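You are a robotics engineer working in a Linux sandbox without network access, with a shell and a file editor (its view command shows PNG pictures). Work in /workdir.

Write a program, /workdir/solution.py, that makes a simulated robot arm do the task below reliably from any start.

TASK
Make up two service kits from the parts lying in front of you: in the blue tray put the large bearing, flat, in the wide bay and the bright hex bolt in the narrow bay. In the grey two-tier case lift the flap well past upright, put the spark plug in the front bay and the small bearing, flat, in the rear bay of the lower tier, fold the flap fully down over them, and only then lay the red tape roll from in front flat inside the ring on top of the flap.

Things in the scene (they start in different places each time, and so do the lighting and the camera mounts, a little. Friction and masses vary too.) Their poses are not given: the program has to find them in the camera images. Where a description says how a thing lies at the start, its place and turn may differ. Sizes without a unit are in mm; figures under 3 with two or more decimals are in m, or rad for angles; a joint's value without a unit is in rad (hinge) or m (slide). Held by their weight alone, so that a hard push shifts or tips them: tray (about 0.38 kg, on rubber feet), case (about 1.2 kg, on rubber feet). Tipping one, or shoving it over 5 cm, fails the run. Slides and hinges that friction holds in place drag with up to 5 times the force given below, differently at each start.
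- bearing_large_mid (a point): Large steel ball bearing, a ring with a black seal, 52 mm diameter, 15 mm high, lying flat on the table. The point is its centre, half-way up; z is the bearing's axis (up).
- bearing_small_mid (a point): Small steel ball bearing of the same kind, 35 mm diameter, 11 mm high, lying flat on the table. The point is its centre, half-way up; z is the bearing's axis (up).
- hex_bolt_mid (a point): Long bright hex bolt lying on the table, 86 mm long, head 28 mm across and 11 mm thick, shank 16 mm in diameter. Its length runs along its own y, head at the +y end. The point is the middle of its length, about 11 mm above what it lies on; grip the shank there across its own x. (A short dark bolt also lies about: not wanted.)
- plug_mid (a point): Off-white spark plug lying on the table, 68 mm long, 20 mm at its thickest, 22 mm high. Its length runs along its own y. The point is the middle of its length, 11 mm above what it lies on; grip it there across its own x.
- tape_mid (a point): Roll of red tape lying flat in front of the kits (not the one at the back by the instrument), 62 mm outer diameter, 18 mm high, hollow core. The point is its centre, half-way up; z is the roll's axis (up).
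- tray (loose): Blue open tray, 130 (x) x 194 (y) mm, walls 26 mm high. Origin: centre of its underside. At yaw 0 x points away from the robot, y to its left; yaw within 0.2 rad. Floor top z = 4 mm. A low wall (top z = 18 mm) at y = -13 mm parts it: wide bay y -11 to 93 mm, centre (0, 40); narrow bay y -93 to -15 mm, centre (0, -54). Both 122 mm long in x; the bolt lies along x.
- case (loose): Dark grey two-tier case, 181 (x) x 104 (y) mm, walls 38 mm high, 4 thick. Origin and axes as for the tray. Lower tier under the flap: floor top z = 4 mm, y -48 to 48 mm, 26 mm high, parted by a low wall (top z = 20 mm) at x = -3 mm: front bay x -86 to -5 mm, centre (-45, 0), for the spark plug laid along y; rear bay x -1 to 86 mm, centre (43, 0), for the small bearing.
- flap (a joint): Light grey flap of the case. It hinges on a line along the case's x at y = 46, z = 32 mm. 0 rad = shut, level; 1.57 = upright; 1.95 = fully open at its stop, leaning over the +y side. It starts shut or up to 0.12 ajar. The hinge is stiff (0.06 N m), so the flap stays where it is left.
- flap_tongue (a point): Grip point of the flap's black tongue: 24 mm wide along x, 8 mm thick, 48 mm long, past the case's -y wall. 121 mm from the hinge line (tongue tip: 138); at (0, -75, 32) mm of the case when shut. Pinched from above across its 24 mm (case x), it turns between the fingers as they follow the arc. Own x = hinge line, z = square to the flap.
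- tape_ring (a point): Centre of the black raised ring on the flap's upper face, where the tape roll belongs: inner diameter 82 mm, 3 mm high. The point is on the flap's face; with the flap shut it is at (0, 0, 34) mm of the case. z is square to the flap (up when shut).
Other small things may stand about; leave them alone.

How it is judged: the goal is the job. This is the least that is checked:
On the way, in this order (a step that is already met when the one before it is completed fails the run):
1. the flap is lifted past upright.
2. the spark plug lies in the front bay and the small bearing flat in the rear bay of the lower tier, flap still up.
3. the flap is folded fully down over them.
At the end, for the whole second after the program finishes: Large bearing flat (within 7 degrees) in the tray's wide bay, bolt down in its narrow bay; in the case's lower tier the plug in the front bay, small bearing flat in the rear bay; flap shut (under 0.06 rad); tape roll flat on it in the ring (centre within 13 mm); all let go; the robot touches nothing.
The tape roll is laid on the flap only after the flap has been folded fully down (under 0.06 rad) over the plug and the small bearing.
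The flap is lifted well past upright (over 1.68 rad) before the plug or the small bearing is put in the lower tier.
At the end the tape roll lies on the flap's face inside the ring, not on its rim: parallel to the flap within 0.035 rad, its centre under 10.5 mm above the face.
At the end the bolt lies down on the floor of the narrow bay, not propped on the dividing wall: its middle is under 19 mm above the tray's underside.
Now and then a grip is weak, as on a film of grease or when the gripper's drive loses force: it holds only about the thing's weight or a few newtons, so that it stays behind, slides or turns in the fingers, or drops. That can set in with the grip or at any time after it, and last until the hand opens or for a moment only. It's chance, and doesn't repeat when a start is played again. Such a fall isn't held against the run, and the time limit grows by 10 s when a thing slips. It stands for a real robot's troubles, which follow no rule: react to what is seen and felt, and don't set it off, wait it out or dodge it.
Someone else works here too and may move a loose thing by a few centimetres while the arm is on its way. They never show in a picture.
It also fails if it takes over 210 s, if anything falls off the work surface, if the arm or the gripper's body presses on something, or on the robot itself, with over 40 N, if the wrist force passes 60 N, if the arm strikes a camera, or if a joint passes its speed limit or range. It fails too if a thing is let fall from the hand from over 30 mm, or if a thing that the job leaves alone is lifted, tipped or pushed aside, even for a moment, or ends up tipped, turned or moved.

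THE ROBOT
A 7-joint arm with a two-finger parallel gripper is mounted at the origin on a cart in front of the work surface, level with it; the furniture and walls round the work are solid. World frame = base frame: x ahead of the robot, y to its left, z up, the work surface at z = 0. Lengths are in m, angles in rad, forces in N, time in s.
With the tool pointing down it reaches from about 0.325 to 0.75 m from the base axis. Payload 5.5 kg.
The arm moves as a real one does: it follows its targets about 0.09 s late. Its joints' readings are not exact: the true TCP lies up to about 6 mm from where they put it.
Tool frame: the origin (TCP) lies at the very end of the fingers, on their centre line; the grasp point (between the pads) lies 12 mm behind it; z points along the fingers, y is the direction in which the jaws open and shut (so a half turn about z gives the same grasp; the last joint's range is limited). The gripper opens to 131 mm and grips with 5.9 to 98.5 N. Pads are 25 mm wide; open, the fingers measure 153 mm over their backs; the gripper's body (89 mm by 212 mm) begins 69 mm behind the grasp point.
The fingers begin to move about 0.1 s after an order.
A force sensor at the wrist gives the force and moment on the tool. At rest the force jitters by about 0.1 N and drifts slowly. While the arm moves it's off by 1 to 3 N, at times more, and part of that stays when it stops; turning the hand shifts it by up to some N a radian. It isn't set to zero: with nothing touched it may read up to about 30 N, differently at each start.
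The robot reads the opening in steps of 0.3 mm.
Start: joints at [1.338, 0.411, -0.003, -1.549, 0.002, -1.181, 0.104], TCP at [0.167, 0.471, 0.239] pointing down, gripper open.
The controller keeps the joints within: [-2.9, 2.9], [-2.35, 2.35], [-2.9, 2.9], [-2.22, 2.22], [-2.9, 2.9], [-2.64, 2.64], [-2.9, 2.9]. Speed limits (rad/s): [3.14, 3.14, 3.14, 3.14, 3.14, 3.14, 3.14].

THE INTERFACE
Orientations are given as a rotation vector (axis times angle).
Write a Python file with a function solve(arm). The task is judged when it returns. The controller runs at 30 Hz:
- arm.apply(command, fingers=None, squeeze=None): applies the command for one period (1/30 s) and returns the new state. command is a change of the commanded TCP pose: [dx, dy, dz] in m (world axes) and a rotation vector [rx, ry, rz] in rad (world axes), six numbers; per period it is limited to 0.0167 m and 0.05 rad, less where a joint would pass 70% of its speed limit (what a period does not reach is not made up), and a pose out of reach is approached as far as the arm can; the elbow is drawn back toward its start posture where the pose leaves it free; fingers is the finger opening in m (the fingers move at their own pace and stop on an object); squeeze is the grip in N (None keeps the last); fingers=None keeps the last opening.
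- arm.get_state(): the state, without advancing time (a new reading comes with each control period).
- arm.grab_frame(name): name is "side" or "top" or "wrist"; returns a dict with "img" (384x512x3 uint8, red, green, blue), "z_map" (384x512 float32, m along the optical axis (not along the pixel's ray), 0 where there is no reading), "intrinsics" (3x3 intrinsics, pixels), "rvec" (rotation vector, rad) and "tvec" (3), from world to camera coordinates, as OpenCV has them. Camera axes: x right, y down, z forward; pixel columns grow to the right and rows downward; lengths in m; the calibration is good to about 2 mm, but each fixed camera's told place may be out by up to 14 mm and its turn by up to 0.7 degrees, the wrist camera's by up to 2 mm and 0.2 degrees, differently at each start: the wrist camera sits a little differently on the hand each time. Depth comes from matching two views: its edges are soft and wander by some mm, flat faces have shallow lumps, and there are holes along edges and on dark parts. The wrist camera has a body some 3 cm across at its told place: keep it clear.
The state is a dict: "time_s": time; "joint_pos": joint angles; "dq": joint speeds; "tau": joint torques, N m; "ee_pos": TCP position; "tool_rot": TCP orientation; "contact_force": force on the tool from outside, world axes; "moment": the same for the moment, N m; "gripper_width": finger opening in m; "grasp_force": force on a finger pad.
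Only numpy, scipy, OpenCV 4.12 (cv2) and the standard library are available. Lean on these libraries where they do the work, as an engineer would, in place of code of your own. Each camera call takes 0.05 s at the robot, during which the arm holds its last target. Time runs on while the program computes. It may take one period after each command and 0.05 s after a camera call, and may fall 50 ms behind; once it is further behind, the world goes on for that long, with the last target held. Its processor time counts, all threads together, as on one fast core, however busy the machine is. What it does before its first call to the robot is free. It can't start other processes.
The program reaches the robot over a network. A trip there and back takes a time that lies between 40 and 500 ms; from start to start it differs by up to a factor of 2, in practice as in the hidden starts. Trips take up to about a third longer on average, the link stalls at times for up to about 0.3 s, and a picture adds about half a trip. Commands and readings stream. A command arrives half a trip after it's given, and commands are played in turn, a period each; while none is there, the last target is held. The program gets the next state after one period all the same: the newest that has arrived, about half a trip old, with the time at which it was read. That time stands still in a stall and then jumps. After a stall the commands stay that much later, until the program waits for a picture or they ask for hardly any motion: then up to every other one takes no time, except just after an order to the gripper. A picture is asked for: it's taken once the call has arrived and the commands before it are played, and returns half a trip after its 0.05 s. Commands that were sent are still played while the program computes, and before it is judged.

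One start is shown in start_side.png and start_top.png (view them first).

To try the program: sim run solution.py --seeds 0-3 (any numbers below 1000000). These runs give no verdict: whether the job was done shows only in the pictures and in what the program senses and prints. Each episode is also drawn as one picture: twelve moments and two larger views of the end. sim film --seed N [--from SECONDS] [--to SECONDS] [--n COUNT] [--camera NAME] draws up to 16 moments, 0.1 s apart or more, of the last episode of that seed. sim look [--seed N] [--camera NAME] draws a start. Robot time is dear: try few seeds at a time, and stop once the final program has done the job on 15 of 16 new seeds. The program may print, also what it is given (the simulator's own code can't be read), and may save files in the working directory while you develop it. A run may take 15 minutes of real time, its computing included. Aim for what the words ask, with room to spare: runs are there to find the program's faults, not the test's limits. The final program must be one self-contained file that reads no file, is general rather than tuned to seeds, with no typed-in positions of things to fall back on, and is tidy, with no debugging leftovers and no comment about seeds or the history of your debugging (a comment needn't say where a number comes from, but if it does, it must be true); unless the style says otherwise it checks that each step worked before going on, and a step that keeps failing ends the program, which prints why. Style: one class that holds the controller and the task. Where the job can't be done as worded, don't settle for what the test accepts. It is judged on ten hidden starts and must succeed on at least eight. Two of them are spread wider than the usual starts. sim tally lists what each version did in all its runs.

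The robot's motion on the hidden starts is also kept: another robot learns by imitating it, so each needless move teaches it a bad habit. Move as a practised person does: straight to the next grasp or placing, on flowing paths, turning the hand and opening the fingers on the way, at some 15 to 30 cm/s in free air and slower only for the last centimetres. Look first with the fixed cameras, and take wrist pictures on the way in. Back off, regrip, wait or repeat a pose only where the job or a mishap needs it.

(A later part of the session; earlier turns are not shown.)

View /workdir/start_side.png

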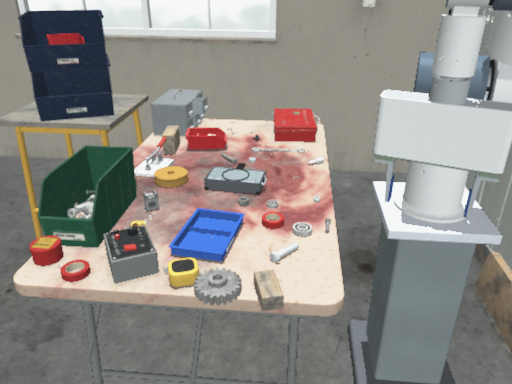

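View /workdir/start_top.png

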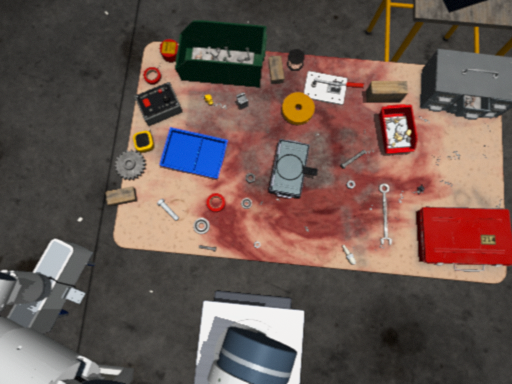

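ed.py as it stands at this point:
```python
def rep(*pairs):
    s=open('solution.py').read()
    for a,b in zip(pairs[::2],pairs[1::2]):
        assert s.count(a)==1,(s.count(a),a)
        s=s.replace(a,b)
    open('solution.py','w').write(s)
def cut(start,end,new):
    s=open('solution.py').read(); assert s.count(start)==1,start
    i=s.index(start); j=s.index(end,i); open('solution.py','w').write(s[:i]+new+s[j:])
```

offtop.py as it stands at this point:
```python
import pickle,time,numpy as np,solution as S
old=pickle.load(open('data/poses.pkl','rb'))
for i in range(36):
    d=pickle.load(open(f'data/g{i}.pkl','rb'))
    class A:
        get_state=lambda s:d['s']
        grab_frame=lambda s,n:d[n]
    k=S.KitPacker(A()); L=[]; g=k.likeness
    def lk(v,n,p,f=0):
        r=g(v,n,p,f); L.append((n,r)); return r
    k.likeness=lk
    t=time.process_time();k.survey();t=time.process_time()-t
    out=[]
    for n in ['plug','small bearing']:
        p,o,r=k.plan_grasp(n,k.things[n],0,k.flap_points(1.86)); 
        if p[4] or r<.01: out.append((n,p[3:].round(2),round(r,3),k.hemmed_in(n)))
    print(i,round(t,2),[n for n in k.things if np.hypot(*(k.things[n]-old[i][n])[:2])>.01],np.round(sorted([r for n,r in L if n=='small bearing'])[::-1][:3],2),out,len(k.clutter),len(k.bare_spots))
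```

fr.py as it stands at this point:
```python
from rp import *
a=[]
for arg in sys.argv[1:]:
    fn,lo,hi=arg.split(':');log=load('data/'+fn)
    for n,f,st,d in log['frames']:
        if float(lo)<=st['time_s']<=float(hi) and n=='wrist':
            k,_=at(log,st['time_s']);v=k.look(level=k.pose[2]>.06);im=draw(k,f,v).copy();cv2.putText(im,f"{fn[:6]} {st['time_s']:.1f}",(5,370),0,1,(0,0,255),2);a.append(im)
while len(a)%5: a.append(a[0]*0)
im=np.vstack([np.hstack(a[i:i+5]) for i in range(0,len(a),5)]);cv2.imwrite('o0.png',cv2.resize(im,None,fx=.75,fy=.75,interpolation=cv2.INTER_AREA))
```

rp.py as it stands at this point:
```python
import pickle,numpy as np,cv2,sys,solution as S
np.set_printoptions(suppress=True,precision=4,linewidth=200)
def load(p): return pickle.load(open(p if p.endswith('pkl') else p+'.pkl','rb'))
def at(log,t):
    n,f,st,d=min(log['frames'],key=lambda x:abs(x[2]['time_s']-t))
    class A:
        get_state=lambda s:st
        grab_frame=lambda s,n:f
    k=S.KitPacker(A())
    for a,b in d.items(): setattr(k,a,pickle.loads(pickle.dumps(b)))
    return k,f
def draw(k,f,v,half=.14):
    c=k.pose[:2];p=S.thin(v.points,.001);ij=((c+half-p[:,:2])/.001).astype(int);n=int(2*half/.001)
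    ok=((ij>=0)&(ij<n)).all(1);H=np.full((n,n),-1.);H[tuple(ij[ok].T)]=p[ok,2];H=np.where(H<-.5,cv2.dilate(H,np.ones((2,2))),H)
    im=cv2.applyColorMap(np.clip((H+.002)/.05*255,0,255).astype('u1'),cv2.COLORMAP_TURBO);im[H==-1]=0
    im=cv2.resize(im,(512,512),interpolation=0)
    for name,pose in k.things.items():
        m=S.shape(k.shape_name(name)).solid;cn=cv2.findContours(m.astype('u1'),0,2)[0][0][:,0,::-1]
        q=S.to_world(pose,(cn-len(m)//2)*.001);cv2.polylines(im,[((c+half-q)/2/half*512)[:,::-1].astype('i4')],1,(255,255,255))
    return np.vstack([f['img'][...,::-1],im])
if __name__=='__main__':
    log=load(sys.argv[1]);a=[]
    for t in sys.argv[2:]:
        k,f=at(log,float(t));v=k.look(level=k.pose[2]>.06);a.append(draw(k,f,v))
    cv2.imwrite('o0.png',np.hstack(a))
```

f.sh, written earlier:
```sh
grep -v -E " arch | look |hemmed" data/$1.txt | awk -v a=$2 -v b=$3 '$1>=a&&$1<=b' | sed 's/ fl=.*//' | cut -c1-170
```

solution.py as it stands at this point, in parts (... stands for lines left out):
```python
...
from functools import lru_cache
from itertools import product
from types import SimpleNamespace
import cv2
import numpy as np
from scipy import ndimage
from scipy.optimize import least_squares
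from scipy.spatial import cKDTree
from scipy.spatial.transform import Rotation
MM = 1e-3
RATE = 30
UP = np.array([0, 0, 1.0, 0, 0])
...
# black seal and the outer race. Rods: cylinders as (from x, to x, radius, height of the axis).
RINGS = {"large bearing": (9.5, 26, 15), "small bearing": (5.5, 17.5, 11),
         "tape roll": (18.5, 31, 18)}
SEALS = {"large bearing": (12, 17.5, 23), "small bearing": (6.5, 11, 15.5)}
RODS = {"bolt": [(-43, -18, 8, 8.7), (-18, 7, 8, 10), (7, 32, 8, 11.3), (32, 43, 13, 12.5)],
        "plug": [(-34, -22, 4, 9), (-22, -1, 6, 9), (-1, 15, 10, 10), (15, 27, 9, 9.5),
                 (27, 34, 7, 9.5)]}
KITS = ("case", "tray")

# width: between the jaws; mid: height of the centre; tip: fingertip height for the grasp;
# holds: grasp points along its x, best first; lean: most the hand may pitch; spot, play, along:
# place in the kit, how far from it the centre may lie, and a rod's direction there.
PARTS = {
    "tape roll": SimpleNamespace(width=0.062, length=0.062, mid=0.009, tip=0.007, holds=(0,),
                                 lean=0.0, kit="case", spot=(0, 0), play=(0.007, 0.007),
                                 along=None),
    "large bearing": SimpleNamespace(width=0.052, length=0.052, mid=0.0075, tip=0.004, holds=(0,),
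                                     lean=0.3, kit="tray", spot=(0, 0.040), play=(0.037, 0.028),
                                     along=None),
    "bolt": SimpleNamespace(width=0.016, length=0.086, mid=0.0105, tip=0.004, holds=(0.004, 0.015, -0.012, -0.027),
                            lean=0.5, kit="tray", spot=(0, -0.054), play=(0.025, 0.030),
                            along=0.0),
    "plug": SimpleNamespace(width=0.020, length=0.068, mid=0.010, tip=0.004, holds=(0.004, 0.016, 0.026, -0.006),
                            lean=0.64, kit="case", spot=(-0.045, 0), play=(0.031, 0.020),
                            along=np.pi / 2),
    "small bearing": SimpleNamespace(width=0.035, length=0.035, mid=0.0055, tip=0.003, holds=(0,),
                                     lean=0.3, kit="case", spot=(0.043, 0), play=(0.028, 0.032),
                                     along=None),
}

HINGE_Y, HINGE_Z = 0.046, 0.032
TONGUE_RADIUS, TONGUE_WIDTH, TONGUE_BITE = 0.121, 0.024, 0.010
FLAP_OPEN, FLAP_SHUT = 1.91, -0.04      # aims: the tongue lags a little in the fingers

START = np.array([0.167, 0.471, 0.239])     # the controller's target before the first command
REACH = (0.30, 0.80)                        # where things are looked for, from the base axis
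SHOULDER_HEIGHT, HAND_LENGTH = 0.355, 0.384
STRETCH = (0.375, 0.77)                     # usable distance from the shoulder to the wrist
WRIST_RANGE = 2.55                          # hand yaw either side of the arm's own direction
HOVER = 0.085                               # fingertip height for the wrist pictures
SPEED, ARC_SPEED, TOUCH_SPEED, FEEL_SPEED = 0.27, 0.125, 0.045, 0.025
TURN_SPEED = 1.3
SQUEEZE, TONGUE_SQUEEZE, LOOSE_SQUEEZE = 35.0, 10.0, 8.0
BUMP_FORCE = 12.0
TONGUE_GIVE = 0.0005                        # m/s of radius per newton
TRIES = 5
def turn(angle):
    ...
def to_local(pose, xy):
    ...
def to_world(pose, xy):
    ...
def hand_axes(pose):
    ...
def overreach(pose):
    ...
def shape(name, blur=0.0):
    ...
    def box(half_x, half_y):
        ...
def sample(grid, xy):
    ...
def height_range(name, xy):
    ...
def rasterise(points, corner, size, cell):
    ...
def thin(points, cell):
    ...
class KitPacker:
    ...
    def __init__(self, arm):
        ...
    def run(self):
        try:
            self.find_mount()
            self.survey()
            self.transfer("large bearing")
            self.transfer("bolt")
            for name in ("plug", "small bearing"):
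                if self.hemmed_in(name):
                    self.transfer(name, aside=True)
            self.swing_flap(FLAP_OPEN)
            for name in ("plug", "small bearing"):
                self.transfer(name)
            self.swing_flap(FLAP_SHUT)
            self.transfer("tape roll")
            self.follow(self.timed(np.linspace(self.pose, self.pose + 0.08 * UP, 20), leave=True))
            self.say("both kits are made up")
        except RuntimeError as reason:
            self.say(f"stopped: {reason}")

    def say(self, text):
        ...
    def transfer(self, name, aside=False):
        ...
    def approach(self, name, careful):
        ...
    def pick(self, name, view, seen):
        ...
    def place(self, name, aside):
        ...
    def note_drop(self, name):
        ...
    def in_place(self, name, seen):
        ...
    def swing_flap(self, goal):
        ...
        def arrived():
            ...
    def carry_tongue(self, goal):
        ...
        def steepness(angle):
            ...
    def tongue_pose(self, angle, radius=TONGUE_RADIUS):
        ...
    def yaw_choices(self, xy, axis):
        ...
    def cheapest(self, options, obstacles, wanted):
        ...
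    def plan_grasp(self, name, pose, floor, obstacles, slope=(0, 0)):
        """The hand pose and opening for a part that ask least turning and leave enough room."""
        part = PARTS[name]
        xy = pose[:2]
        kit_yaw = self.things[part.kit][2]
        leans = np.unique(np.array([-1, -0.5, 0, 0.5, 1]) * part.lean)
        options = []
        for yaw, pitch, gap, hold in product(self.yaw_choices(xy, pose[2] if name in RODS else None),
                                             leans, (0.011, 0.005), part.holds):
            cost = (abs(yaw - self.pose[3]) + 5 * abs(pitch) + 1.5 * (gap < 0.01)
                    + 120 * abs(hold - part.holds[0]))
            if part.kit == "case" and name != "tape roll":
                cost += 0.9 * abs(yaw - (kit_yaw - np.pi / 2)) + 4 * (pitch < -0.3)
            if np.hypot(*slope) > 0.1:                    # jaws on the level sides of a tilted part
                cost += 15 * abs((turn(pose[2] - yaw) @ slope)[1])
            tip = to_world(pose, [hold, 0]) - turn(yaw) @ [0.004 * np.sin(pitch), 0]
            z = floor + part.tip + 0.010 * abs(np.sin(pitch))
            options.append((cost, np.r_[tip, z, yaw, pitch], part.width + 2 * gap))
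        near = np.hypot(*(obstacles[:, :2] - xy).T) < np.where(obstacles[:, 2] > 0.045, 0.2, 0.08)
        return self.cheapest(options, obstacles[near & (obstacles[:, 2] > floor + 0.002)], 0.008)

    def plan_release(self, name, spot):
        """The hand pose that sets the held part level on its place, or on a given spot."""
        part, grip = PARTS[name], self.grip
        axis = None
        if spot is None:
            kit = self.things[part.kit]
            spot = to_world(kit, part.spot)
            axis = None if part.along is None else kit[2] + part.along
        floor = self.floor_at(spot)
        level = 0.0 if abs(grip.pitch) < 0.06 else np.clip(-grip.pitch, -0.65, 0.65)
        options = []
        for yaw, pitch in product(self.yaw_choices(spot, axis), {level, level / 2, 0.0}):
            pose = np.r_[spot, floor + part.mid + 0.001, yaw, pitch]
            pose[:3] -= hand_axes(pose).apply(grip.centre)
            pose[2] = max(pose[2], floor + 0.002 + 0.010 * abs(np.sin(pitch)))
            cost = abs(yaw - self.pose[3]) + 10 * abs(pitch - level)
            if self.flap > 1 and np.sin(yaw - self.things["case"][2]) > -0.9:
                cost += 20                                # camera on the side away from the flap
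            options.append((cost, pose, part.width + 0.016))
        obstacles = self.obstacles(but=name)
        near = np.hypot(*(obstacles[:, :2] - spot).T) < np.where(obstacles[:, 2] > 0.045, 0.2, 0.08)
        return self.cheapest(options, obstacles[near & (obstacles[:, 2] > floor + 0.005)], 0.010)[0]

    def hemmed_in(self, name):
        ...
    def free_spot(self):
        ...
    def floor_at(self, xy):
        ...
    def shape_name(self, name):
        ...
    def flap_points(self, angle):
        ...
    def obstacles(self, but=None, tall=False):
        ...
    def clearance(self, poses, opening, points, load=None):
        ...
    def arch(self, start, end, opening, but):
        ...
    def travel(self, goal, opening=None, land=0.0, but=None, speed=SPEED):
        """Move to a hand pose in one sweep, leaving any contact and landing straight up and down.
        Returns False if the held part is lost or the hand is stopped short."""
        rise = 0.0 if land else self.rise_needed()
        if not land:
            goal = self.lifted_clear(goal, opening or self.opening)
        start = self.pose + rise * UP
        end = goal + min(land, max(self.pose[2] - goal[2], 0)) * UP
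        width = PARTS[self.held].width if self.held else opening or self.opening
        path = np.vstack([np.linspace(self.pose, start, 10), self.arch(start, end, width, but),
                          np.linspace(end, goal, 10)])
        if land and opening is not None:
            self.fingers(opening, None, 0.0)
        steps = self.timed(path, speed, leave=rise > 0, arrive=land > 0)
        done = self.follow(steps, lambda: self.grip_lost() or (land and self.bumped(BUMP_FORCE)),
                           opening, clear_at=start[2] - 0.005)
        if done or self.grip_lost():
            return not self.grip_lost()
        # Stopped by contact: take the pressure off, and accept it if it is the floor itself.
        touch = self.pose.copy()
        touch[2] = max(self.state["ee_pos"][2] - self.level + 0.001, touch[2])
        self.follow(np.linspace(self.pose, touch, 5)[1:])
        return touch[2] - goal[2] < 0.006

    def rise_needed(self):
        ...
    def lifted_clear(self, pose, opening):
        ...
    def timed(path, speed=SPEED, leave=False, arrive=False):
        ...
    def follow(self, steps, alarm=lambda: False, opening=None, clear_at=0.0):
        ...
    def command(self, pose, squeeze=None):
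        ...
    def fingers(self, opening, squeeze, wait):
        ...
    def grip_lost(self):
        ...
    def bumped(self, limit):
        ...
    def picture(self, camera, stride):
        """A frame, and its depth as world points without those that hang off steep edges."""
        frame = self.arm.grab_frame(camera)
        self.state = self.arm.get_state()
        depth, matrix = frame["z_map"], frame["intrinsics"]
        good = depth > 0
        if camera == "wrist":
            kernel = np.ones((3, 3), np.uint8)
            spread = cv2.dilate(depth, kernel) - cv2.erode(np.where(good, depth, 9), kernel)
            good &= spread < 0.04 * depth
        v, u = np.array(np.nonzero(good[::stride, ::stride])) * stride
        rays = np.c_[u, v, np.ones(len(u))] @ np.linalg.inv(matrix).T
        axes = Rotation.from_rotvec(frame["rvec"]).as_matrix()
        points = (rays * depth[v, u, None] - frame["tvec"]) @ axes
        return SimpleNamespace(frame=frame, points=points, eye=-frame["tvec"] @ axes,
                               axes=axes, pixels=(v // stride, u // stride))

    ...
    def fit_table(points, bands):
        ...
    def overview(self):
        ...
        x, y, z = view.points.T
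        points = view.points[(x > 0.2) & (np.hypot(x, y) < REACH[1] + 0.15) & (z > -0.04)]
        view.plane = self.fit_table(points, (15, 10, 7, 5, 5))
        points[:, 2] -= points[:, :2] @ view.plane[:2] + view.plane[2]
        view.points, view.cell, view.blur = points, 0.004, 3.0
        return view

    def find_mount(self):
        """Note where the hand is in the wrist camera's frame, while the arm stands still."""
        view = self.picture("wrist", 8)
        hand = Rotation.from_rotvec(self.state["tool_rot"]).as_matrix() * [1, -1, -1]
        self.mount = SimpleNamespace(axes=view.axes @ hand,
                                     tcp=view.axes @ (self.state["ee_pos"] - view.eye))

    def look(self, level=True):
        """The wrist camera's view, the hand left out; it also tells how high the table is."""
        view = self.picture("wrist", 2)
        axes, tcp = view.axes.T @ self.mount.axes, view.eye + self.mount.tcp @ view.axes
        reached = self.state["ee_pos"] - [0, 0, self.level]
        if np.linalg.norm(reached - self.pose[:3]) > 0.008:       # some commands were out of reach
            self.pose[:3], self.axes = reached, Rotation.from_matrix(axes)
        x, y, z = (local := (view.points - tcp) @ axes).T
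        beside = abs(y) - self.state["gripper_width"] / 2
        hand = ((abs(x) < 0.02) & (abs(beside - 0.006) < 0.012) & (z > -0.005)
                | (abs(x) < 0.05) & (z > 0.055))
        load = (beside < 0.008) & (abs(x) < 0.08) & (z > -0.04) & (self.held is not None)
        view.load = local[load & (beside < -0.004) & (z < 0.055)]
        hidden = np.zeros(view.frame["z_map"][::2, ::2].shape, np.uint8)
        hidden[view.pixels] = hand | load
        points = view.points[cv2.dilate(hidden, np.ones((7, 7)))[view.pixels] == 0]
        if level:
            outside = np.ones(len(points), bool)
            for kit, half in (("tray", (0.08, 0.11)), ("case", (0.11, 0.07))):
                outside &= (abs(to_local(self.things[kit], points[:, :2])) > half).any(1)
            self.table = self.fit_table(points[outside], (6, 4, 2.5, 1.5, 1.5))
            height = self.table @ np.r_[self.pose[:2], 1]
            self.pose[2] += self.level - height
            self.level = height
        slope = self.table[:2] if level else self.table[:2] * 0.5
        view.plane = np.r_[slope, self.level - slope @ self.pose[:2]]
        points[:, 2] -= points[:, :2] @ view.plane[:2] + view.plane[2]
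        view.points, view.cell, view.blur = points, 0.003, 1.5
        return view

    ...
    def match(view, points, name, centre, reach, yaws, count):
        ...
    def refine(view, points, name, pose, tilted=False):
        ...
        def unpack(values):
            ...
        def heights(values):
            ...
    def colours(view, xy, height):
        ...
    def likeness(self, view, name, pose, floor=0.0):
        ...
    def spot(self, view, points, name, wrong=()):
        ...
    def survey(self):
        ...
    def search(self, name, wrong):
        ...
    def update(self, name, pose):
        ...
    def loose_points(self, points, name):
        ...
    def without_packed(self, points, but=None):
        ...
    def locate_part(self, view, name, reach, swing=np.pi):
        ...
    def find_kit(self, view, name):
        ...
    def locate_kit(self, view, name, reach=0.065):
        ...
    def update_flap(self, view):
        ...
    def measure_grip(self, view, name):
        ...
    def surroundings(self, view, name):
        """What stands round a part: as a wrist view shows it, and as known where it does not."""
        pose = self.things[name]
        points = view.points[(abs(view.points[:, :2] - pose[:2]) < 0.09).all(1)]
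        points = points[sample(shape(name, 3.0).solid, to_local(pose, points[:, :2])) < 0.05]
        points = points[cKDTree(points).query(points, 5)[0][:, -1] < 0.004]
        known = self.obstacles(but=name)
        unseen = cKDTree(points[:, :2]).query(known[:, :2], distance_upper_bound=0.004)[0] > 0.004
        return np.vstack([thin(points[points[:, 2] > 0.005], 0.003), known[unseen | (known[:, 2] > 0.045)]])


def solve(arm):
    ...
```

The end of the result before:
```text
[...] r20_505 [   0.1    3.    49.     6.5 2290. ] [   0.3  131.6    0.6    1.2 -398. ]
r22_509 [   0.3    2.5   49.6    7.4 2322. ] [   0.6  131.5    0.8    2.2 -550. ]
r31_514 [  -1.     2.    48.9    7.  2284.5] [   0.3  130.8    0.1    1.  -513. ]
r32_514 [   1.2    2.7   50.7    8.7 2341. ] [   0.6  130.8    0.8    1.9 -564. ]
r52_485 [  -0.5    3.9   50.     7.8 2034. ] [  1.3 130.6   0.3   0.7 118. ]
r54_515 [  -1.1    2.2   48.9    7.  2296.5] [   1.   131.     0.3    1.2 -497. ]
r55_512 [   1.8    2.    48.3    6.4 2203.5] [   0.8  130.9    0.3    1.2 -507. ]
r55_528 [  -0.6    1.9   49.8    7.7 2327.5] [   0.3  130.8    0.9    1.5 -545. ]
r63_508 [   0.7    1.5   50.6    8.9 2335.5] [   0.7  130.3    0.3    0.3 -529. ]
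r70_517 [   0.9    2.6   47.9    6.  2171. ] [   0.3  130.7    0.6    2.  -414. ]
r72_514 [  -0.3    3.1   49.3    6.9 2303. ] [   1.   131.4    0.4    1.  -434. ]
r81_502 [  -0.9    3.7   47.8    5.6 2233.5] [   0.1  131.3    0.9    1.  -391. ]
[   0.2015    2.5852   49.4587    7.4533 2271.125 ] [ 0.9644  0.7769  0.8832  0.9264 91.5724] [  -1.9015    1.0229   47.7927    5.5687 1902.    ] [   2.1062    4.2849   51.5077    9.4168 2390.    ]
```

```bash
cd /workdir; python3 - <<'E'
from ed import *
cut('    def find_mount(self):','    def look(self','''    def find_mount(self):
        """With the arm still, note where the hand is in the wrist camera's frame, and take the
        error of the camera's told place from where it shows the blue finger pads."""
        view = self.picture("wrist", 1)
        hand = Rotation.from_rotvec(self.state["tool_rot"]).as_matrix() * [1, -1, -1]
        x, y, z = ((view.points - self.state["ee_pos"]) @ hand).T
        red, _, blue = view.frame["img"][view.pixels].T
        pads = ((blue > 1.5 * red) & (abs(x) < 0.02) & (abs(z - 0.028) < 0.035)
                & (abs(abs(y) - self.opening / 2) < 0.01))
        error = np.zeros(3)
        if min((pads & (y > 0)).sum(), (pads & (y < 0)).sum()) > 300:
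            error = np.mean([(np.percentile(x[pad & (z < 0.03)], [3, 97]).mean(), np.median(y[pad]),
                              np.percentile(z[pad], 98) - PAD_TOP)
                             for pad in (pads & (y > 0), pads & (y < 0))], 0).clip(-0.005, 0.005)
        shift = view.axes @ hand @ error
        self.mount = SimpleNamespace(axes=view.axes @ hand, shift=shift,
                                     tcp=view.axes @ (self.state["ee_pos"] - view.eye) + shift)

''')
rep('''        if camera == "wrist":
''','''        if camera == "wrist":
            frame = {**frame, "tvec": frame["tvec"] + (self.mount.shift if self.mount else 0)}
''',
'HOVER = 0.085 ','PAD_TOP = 0.0495                            # height of the pads\' upper edge in the hand frame\nHOVER = 0.085 ',
'clear_at=start[2] - 0.005)','clear_at=min(start[2], steps[:, 2].max()) - 0.005)',
'floor + part.mid + 0.001, yaw','floor + part.mid + 0.0015, yaw',
'floor + 0.002 + 0.010 * abs','floor + 0.004 + 0.010 * abs',
'mid=0.0055, tip=0.003,','mid=0.0055, tip=0.0035,',
'''            if part.kit == "case" and name != "tape roll":
                cost += 0.9 * abs(yaw - (kit_yaw - np.pi / 2)) + 4 * (pitch < -0.3)
''','''            if name in LOWER_TIER:                        # the hand must also fit beside the flap
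                if hold * np.cos(yaw - pose[2]) + 0.085 * np.sin(pitch) < -0.013:
                    continue
                cost += 0.9 * abs(yaw - (kit_yaw - np.pi / 2))
''',
'KITS = ("case", "tray")\n','KITS = ("case", "tray")\nLOWER_TIER = ("plug", "small bearing")\n',
'''            for name in ("plug", "small bearing"):
                if self''','''            for name in LOWER_TIER:
                if self''','''            for name in ("plug", "small bearing"):
''','''            for name in LOWER_TIER:
''',
'spot=(-0.045, 0), play=(0.031, 0.020)','spot=(-0.045, -0.002), play=(0.031, 0.020)',
'spot=(0.043, 0), play=(0.028, 0.032)','spot=(0.043, -0.004), play=(0.028, 0.037)',
'''        points = points[sample(shape(name, 3.0).solid, to_local(pose, points[:, :2])) < 0.05]
''','''        own = sample(shape(name, 3.0).solid, to_local(pose, points[:, :2])) > 0.05
        points = points[~own | (points[:, 2] < 0.003)]
''',
'''        known = self.obstacles(but=name)
''','''        known = self.obstacles(but=name)
        known = known[(sample(shape(name, 3.0).solid, to_local(pose, known[:, :2])) < 0.7)
                      | (known[:, 2] > 0.045)]
''')
E
cat solution.py devtail.py hook.py > inj.py; python3 offtop.py | grep -E "plug|small" | cut -c1-170; sim run inj.py --seeds 11-16
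```

```text
5 0.51 [] [0.66 0.   0.  ] [('plug', array([1.74, 0.32]), np.float64(0.009), np.False_)] 2323 1517
14 0.52 [] [1.   0.01 0.  ] [('plug', array([1.59, 0.64]), np.float64(0.009), np.False_)] 2342 990
16 0.53 [] [0.84 0.05 0.  ] [('plug', array([-0.59,  0.  ]), np.float64(0.008), np.False_)] 2430 1485
21 0.53 ['small bearing'] [0.94 0.33 0.  ] [('plug', array([1.07, 0.  ]), np.float64(0.009), np.False_)] 2323 1465
27 0.53 [] [0.72 0.   0.  ] [('plug', array([-1.42,  0.32]), np.float64(0.01), np.False_)] 2322 1561
31 0.53 [] [0.53 0.   0.  ] [('plug', array([1.73, 0.  ]), np.float64(0.008), np.False_)] 2311 1329
33 0.53 [] [0.5  0.26 0.05] [('small bearing', array([-0.34, -0.15]), np.float64(0.012), np.False_)] 2362 1388
seed 11: ran (98.55 s, 1.45 s of it while the program computed)
  peaks (forces smoothed over 0.04 s; joint_speed as a share of its limit): {'wrist_N': 17.14, 'joint_speed': 0.38}
  printed:
    INJECT drop large bearing 0.69 [0.61  0.101 0.092]
    [  7.4 s] the large bearing slipped from the fingers
    [ 15.7 s] large bearing in place
    INJECT drop bolt 0.94 [0.655 0.113 0.095]
    [ 22.3 s] the bolt slipped from the fingers
    [ 24.4 s] bolt in place
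    INJECT tongue 0.24
    [ 30.2 s] the flap stayed behind at 0.25 rad
    [ 35.2 s] flap open at 1.86 rad
    [ 43.9 s] plug in place
    [ 51.5 s] small bearing in place
    INJECT tongue 1.27
    [ 56.8 s] the flap stayed behind at 0.86 rad
    [ 61.7 s] flap shut at -0.00 rad
    INJECT drop tape roll 0.68 [ 0.551 -0.189  0.108]
    [ 66.7 s] the tape roll slipped from the fingers
    [ 69.1 s] the tape roll is not where expected
    [ 76.3 s] the tape roll is not where expected
    [ 83.0 s] the tape roll is not where expected
    [ 86.8 s] the tape roll is not where expected
    [ 88.8 s] the tape roll is not where expected
    [ 97.0 s] stopped: no camera shows the tape roll
    log data/r31_514_1253_
seed 12: ran (77.92 s, 1.01 s of it while the program computed)
  peaks (forces smoothed over 0.04 s; joint_speed as a share of its limit): {'wrist_N': 21.2, 'joint_speed': 0.36}
  printed:
    [  6.7 s] the large bearing slipped from the fingers
    INJECT drop large bearing 0.19 [ 0.422 -0.183  0.074]
    [ 11.0 s] the large bearing slipped from the fingers
    [ 19.4 s] large bearing in place
    [ 26.7 s] bolt in place
    INJECT tongue 1.71
    [ 33.9 s] flap open at 1.74 rad
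    INJECT drop plug 0.67 [ 0.505 -0.096  0.09 ]
    [ 39.8 s] the plug slipped from the fingers
    [ 41.7 s] plug in place
    [ 49.6 s] small bearing in place
    INJECT tongue 1.19
    [ 54.6 s] the flap stayed behind at 0.78 rad
    [ 57.8 s] the flap stayed behind at 0.78 rad
    [ 62.4 s] flap shut at 0.00 rad
    INJECT drop tape roll 0.35 [0.449 0.185 0.093]
    [ 68.3 s] the tape roll slipped from the fingers
    [ 75.5 s] tape roll in place
    [ 76.2 s] both kits are made up
    log data/r32_514_1285_
seed 13: ran (21.86 s, 0.65 s of it while the program computed)
  peaks (forces smoothed over 0.04 s; joint_speed as a share of its limit): {'wrist_N': 5.41, 'joint_speed': 0.33}; upsets: ['plug was moved 32 mm at 2.3 s']
  printed:
    [  8.4 s] large bearing in place
    INJECT drop bolt 0.47 [0.478 0.093 0.087]
    [ 14.9 s] the bolt slipped from the fingers
    [ 17.7 s] no room for the fingers round the bolt
    [ 18.7 s] no room for the fingers round the bolt
    [ 19.6 s] no room for the fingers round the bolt
    [ 20.4 s] no room for the fingers round the bolt
    [ 20.4 s] stopped: the bolt is not in place after 5 tries
    log data/r63_508_1272_
seed 14: ran (80.78 s, 1.37 s of it while the program computed)
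  peaks (forces smoothed over 0.04 s; joint_speed as a share of its limit): {'wrist_N': 19.92, 'joint_speed': 0.35}
  printed:
    INJECT drop large bearing 0.79 [0.607 0.22  0.09 ]
    [  6.4 s] the large bearing slipped from the fingers
    [  8.6 s] large bearing in place
    [ 18.0 s] bolt in place
    INJECT tongue 1.13
    [ 24.6 s] the flap stayed behind at 1.13 rad
    [ 29.2 s] flap open at 1.85 rad
    [ 37.5 s] plug in place
    [ 39.7 s] the small bearing is not where expected
    [ 46.6 s] the small bearing is not where expected
    INJECT drop small bearing 0.76 [ 0.531 -0.014  0.161]
    [ 61.1 s] the small bearing slipped from the fingers
    [ 62.3 s] the small bearing is not where expected
    [ 65.1 s] the small bearing is not where expected
    [ 72.8 s] the small bearing is not where expected
    [ 79.2 s] stopped: no camera shows the small bearing
    log data/r48_524_1250_
seed 15: ran (21.65 s, 0.93 s of it while the program computed)
  peaks (forces smoothed over 0.04 s; joint_speed as a share of its limit): {'wrist_N': 14.68, 'joint_speed': 0.32}
  printed:
    [  9.9 s] large bearing in place
    INJECT drop bolt 0.7 [ 0.512 -0.1    0.092]
    [ 15.5 s] the bolt slipped from the fingers
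    [ 17.5 s] no room for the fingers round the bolt
    [ 18.4 s] no room for the fingers round the bolt
    [ 19.2 s] no room for the fingers round the bolt
    [ 20.1 s] no room for the fingers round the bolt
    [ 20.1 s] stopped: the bolt is not in place after 5 tries
    log data/r21_514_1257_
seed 16: ran (108.07 s, 1.31 s of it while the program computed)
  peaks (forces smoothed over 0.04 s; joint_speed as a share of its limit): {'wrist_N': 20.36, 'joint_speed': 0.57}; upsets: ['plug was moved 20 mm at 2.7 s']
  printed:
    INJECT drop large bearing 0.29 [ 0.576 -0.172  0.079]
    [  7.8 s] the large bearing slipped from the fingers
    [ 16.0 s] large bearing in place
    INJECT drop bolt 0.77 [ 0.619 -0.033  0.094]
    [ 22.6 s] the bolt slipped from the fingers
    [ 31.0 s] bolt in place
    INJECT tongue 0.81
    [ 37.2 s] the flap stayed behind at 0.79 rad
    [ 42.2 s] flap open at 1.84 rad
    INJECT drop plug 0.23 [0.536 0.094 0.066]
    [ 48.5 s] the plug slipped from the fingers
    [ 51.1 s] the open flap bars the way to the plug
    [ 57.6 s] flap shut at 0.00 rad
    [ 64.3 s] plug set aside, clear of the flap
    [ 71.1 s] flap open at 1.86 rad
    [ 79.3 s] plug in place
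    [ 87.3 s] small bearing in place
    INJECT tongue 0.45
    [ 93.5 s] the flap stayed behind at 0.12 rad
    [ 97.7 s] flap shut at 0.00 rad
    [105.7 s] tape roll in place
    [106.5 s] both kits are made up
    log data/r20_498_1293_
seed 11 drawn, picture: /workdir/pics/film_60_11.png
seed 12 drawn, picture: /workdir/pics/film_60_12.png
seed 13 drawn, picture: /workdir/pics/film_60_13.png
seed 14 drawn, picture: /workdir/pics/film_60_14.png
seed 15 drawn, picture: /workdir/pics/film_60_15.png
seed 16 drawn, picture: /workdir/pics/film_60_16.png
6 run
```

```bash
cd /workdir; sh f.sh r48_524_1250_ 37.6 66 | grep -v "likeness.*0.[0-3]"; sh f.sh r31_514_1253_ 66.7 70; sh f.sh r21_514_1257_ 16 18.5; sh f.sh r63_508_1272_ 16 18; sh f.sh r32_514_1285_ 54 58.5;  python3 fr.py r48_524_1250_:38:63 r31_514_1253_:67:77 r21_514_1257_:17:17.9 r63_508_1272_:16:18
```

View /workdir/o0.png

View /workdir/pics/film_60_14.png

```text
 39.73 refine ['small bearing'] -> {pose=[0.5662, 0.0549, 0.0] lift=0.004 slope=[-0.0023, -0.1425] score=0.852}
 39.73 locate_part ['small bearing'] -> None
 39.73 refine ['small bearing'] -> {pose=[0.5662, 0.0549, 0.0] lift=0.004 slope=[-0.0023, -0.1425] score=0.852}
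 39.73 locate_part ['small bearing'] -> None
 39.73 say ['the small bearing is not where expected'] -> None
 43.29 refine ['small bearing'] -> {pose=[0.5588, 0.0642, 0.0] lift=0.000 slope=[0.0, 0.0] score=0.767}
 43.29 plan_grasp ['small bearing'] -> ([0.5653, 0.0511, 0.0035, -1.6062, 0.0], 0.057, 0.013)
 46.62 refine ['small bearing'] -> {pose=[0.5655, 0.0548, 0.0] lift=0.004 slope=[0.0108, -0.118] score=0.829}
 46.62 locate_part ['small bearing'] -> None
 46.62 refine ['small bearing'] -> {pose=[0.5655, 0.0548, 0.0] lift=0.004 slope=[0.0108, -0.118] score=0.829}
 46.62 locate_part ['small bearing'] -> None
 46.62 say ['the small bearing is not where expected'] -> None
 53.33 refine ['small bearing'] -> {pose=[0.403, 0.3765, 0.0] lift=0.000 slope=[0.0, 0.0] score=0.679}
 53.33 plan_grasp ['small bearing'] -> ([0.4095, 0.3633, 0.0035, -0.7, 0.0], 0.057, 0.031)
 56.83 refine ['small bearing'] -> {pose=[0.413, 0.3706, 0.0] lift=-0.000 slope=[0.0051, -0.0108] score=0.946}
 56.83 locate_part ['small bearing'] -> {pose=[0.413, 0.3706, 0.0] lift=-0.000 slope=[0.0051, -0.0108] score=0.946 floor=0.000}
 56.83 plan_grasp ['small bearing'] -> ([0.413, 0.3706, 0.0035, -0.7, 0.0], 0.057, 1.000)
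 56.83 plan_grasp ['small bearing'] -> ([0.413, 0.3706, 0.0035, -0.7, 0.0], 0.057, 0.022)
 58.17 plan_release ['small bearing'] -> [0.6542, -0.1271, 0.009, -1.7472, 0.0]
 61.13 say ['the small bearing slipped from the fingers'] -> None
 62.31 refine ['open case'] -> {pose=[0.6131, -0.1156, -0.178] lift=0.000 slope=[0.0, 0.0] score=0.511}
 62.31 locate_kit ['case'] -> True
 62.31 locate_part ['small bearing'] -> None
 62.31 refine ['small bearing'] -> {pose=[0.5001, -0.102, 0.0] lift=-0.000 slope=[0.0245, -0.0159] score=0.769}
 62.31 locate_part ['small bearing'] -> None
 62.31 say ['the small bearing is not where expected'] -> None
 62.65 refine ['small bearing'] -> {pose=[0.4046, -0.4057, 0.0] lift=0.000 slope=[0.0, 0.0] score=0.637}
 62.65 plan_grasp ['small bearing'] -> ([0.4114, -0.4185, 0.0035, -1.7305, 0.0], 0.057, 0.027)
 65.08 refine ['small bearing'] -> {pose=[0.3997, -0.4104, 0.0] lift=-0.002 slope=[0.0741, -0.0314] score=0.502}
 65.08 refine ['small bearing'] -> {pose=[0.473, -0.3931, 0.0] lift=-0.002 slope=[-0.588, 0.0227] score=0.122}
 65.08 locate_part ['small bearing'] -> None
 65.08 refine ['small bearing'] -> {pose=[0.5748, -0.3961, 0.0] lift=-0.002 slope=[-0.0656, -0.0599] score=0.711}
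 65.08 refine ['small bearing'] -> {pose=[0.3997, -0.4104, 0.0] lift=-0.002 slope=[0.0741, -0.0314] score=0.502}
 65.08 refine ['small bearing'] -> {pose=[0.4754, -0.3931, 0.0] lift=-0.002 slope=[-0.5588, 0.0246] score=0.286}
 65.08 locate_part ['small bearing'] -> None
 65.08 say ['the small bearing is not where expected'] -> None
 67.58 refine ['case'] -> {pose=[0.5876, -0.1442, 0.0111] lift=0.000 slope=[0.0, 0.0] score=0.973}
 67.58 locate_kit ['case'] -> True
 67.58 refine ['tape roll'] -> {pose=[0.6227, -0.1104, 0.0] lift=0.008 slope=[0.1073, 0.1968] score=0.818}
 67.58 locate_part ['tape roll'] -> {pose=[0.6227, -0.1104, 0.0] lift=0.008 slope=[0.1073, 0.1968] score=0.818 floor=0.034}
 67.58 plan_grasp ['tape roll'] -> ([0.6227, -0.1104, 0.041, -1.8426, -0.0], 0.084, 0.003)
 69.13 refine ['case'] -> {pose=[0.5857, -0.1424, -0.0003] lift=0.000 slope=[0.0, 0.0] score=0.984}
 69.13 locate_kit ['case'] -> True
 69.13 refine ['tape roll'] -> {pose=[0.6216, -0.109, 0.0] lift=0.015 slope=[-0.0094, 0.6184] score=0.879}
 69.13 locate_part ['tape roll'] -> None
 69.13 refine ['tape roll'] -> {pose=[0.6216, -0.109, 0.0] lift=0.015 slope=[-0.0094, 0.6184] score=0.879}
 69.13 locate_part ['tape roll'] -> None
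 69.13 say ['the tape roll is not where expected'] -> None
 69.53 likeness ['tape roll'] -> -1.630
 69.53 likeness ['tape roll'] -> -1.528
 69.53 likeness ['tape roll'] -> -1.286
 69.53 likeness ['tape roll'] -> -10.647
 69.53 likeness ['tape roll'] -> -1.319
 69.53 likeness ['tape roll'] -> -10.133
 69.53 likeness ['tape roll'] -> -10.406
 69.53 likeness ['tape roll'] -> 0.180
 69.53 likeness ['tape roll'] -> -12.882
 16.45 refine ['tray'] -> {pose=[0.5259, -0.1518, 0.1121] lift=0.000 slope=[0.0, 0.0] score=0.632}
 16.45 locate_kit ['tray'] -> True
 16.45 refine ['bolt'] -> {pose=[0.5149, -0.1461, 0.1969] lift=0.000 slope=[0.0179, 0.0] score=0.978}
 16.45 locate_part ['bolt'] -> {pose=[0.5149, -0.1461, 0.1969] lift=0.000 slope=[0.0179, 0.0] score=0.978 floor=0.004}
 16.45 plan_grasp ['bolt'] -> ([0.4885, -0.1513, 0.008, 0.1969, 0.0], 0.038, -0.001)
 17.48 refine ['tray'] -> {pose=[0.5262, -0.1519, 0.1149] lift=0.000 slope=[0.0, 0.0] score=0.653}
 17.48 locate_kit ['tray'] -> True
 17.48 refine ['bolt'] -> {pose=[0.5158, -0.1458, 0.1936] lift=0.001 slope=[0.007, 0.0] score=0.992}
 17.48 locate_part ['bolt'] -> {pose=[0.5158, -0.1458, 0.1936] lift=0.001 slope=[0.007, 0.0] score=0.992 floor=0.004}
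 17.48 plan_grasp ['bolt'] -> ([0.4893, -0.151, 0.0086, 0.1936, 0.0], 0.038, -0.001)
 17.48 say ['no room for the fingers round the bolt'] -> None
 17.48 plan_grasp ['bolt'] -> ([0.4893, -0.151, 0.008, 0.1936, 0.0], 0.038, -0.002)
 18.37 refine ['tray'] -> {pose=[0.5262, -0.152, 0.1176] lift=0.000 slope=[0.0, 0.0] score=0.660}
 18.37 locate_kit ['tray'] -> True
 18.37 refine ['bolt'] -> {pose=[0.5157, -0.1457, 0.1931] lift=0.001 slope=[0.0073, 0.0] score=0.993}
 18.37 locate_part ['bolt'] -> {pose=[0.5157, -0.1457, 0.1931] lift=0.001 slope=[0.0073, 0.0] score=0.993 floor=0.004}
 18.37 plan_grasp ['bolt'] -> ([0.4892, -0.1509, 0.0087, 0.1931, 0.0], 0.038, -0.000)
 18.37 say ['no room for the fingers round the bolt'] -> None
 18.37 plan_grasp ['bolt'] -> ([0.4892, -0.1509, 0.008, 0.1931, 0.0], 0.038, -0.002)
 16.32 refine ['bolt'] -> {pose=[0.5397, 0.0565, 4.3802] lift=0.000 slope=[0.0073, 0.0] score=0.931}
 16.32 locate_part ['bolt'] -> {pose=[0.5397, 0.0565, 4.3802] lift=0.000 slope=[0.0073, 0.0] score=0.931 floor=0.000}
 16.32 plan_grasp ['bolt'] -> ([0.5348, 0.0424, 0.004, 1.2386, 0.0], 0.026, 0.006)
 17.74 refine ['bolt'] -> {pose=[0.5409, 0.0555, 4.3841] lift=0.000 slope=[0.0072, 0.0] score=0.935}
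 17.74 locate_part ['bolt'] -> {pose=[0.5409, 0.0555, 4.3841] lift=0.000 slope=[0.0072, 0.0] score=0.935 floor=0.000}
 17.74 plan_grasp ['bolt'] -> ([0.5493, 0.0801, 0.0068, 1.2425, 0.25], 0.026, -0.001)
 17.74 say ['no room for the fingers round the bolt'] -> None
 17.74 plan_grasp ['bolt'] -> ([0.5361, 0.0413, 0.004, 1.2425, 0.0], 0.026, 0.004)
 54.57 update_flap [] -> False
 54.57 say ['the flap stayed behind at 0.78 rad'] -> None
 55.70 refine ['open case'] -> {pose=[0.5507, -0.0503, 0.0673] lift=0.000 slope=[0.0, 0.0] score=0.563}
 55.70 locate_kit ['case'] -> True
 55.70 update_flap [] -> False
 57.80 update_flap [] -> False
 57.80 say ['the flap stayed behind at 0.78 rad'] -> None
```

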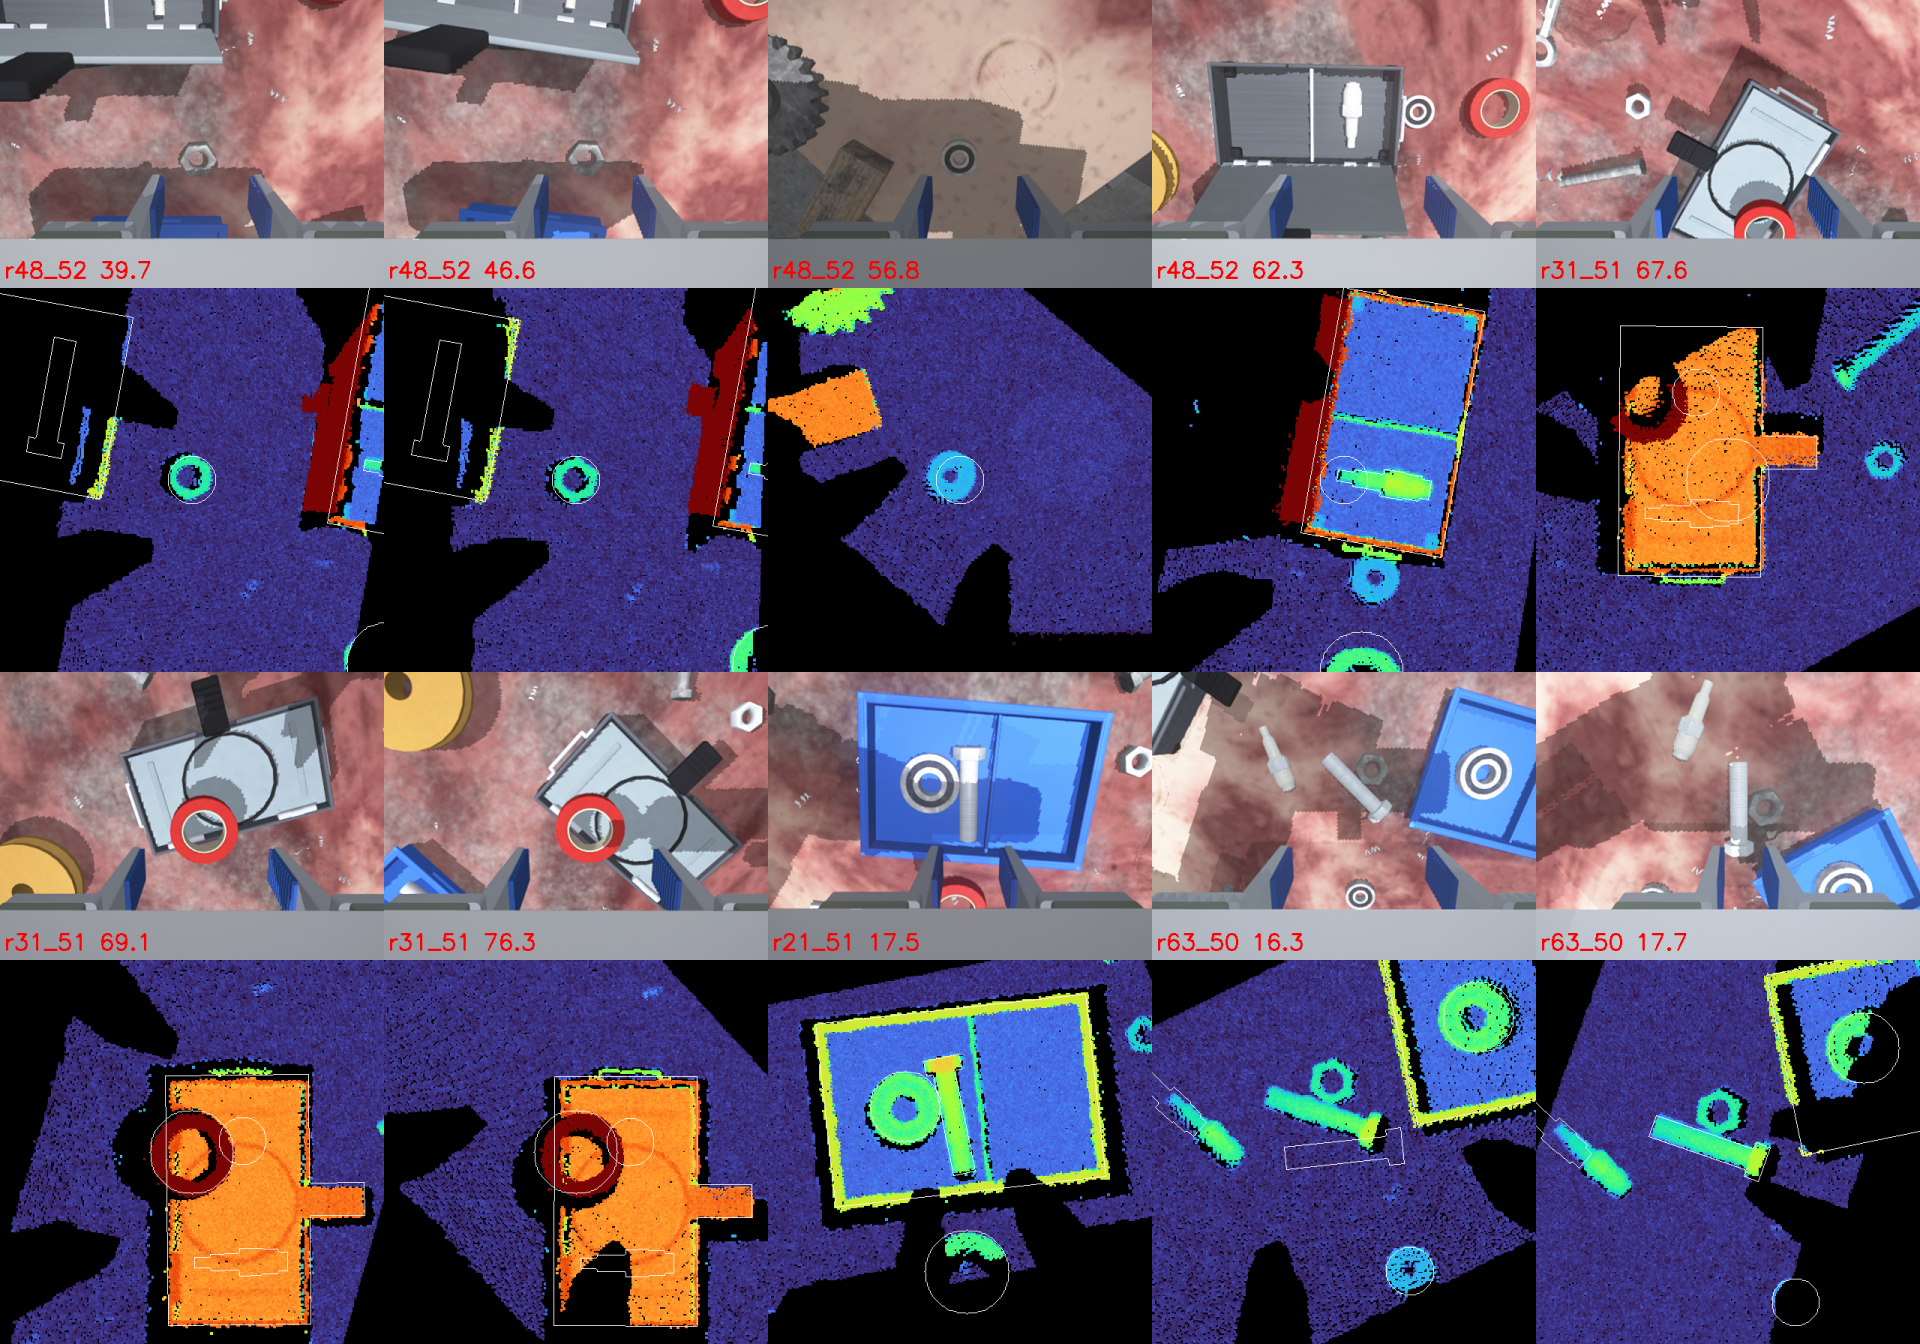

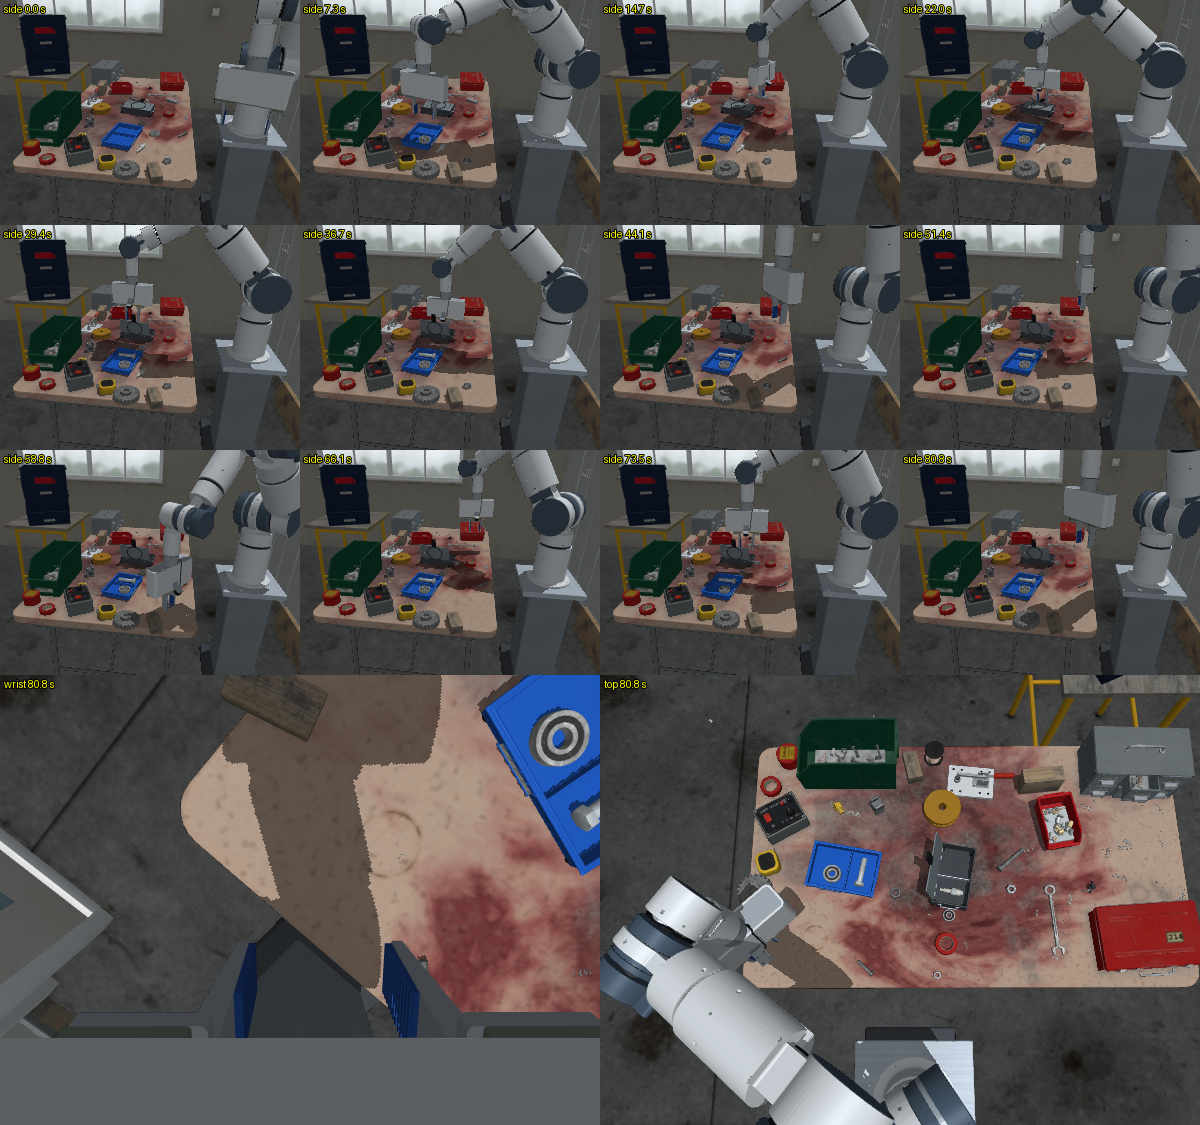

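```bash
cd /workdir; python3 - <<'E'
from rp import *
log=load('data/r48_524_1250_');n,f,st,d=log['frames'][1]
class A:
    get_state=lambda s:st
    grab_frame=lambda s,n:f
k=S.KitPacker(A());m=k.match
def mm(v,p,name,*a):
    r=m(v,p,name,*a)
    if name=='small bearing':
        for q,s in r: print(q,round(s,2),round(k.likeness(v,name,q),2))
    return r
k.match=mm;k.survey();v=k.overview();p=np.array([.403,.3765,0]);print(k.likeness(v,'small bearing',p),m(v,v.points,'small bearing',p[:2],.01,[0.],1))
g=np.moveaxis(np.mgrid[-40:41,-40:41],0,-1)*.001+p[:2]
cv2.imwrite('o0.png',cv2.resize(k.colours(v,g,.011)[...,::-1].astype('u1'),None,fx=4,fy=4))
log=load('data/r63_508_1272_');k,f=at(log,17.74);k.opening=.026;v=k.look();name='bolt';s=k.locate_part(v,name,.06);k.update(name,s.pose);o=k.surroundings(v,name)
l=S.to_local(s.pose,o[:,:2]);mk=(abs(l)<(.05,.03)).all(1)&(l[:,0]<-.008);print((np.c_[l,o[:,2]][mk]*1000).round().tolist())
E
```

View /workdir/o0.png

```text
[0.556 0.064 0.   ] 0.79 0.13
[ 0.4   -0.396  0.   ] 0.6 0.0
[ 0.492 -0.236  0.   ] 0.58 0.0
[0.676 0.1   0.   ] 0.58 0.0
[ 0.592 -0.28   0.   ] 0.54 0.0
[ 0.616 -0.296  0.   ] 0.52 0.0
[ 0.688 -0.34   0.   ] 0.52 0.0
[ 0.572 -0.276  0.   ] 0.51 0.0
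[ 0.548 -0.452  0.   ] 0.51 0.0
[0.8   0.184 0.   ] 0.51 0.0
[0.704 0.184 0.   ] 0.51 0.0
[0.756 0.176 0.   ] 0.5 0.0
1.0 [(array([0.403 , 0.3765, 0.    ]), 0.5587742328643799)]
[[-11.0, 14.0, 16.0], [-10.0, 16.0, 17.0], [-12.0, 17.0, 17.0], [-14.0, 16.0, 17.0], [-11.0, 18.0, 16.0], [-12.0, 18.0, 18.0], [-15.0, 18.0, 17.0], [-12.0, 22.0, 16.0], [-15.0, 21.0, 16.0], [-15.0, 20.0, 16.0], [-12.0, 25.0, 16.0], [-13.0, 25.0, 16.0], [-16.0, 22.0, 15.0], [-13.0, 29.0, 17.0], [-15.0, 29.0, 17.0], [-17.0, 25.0, 15.0], [-16.0, 29.0, 16.0]]
```

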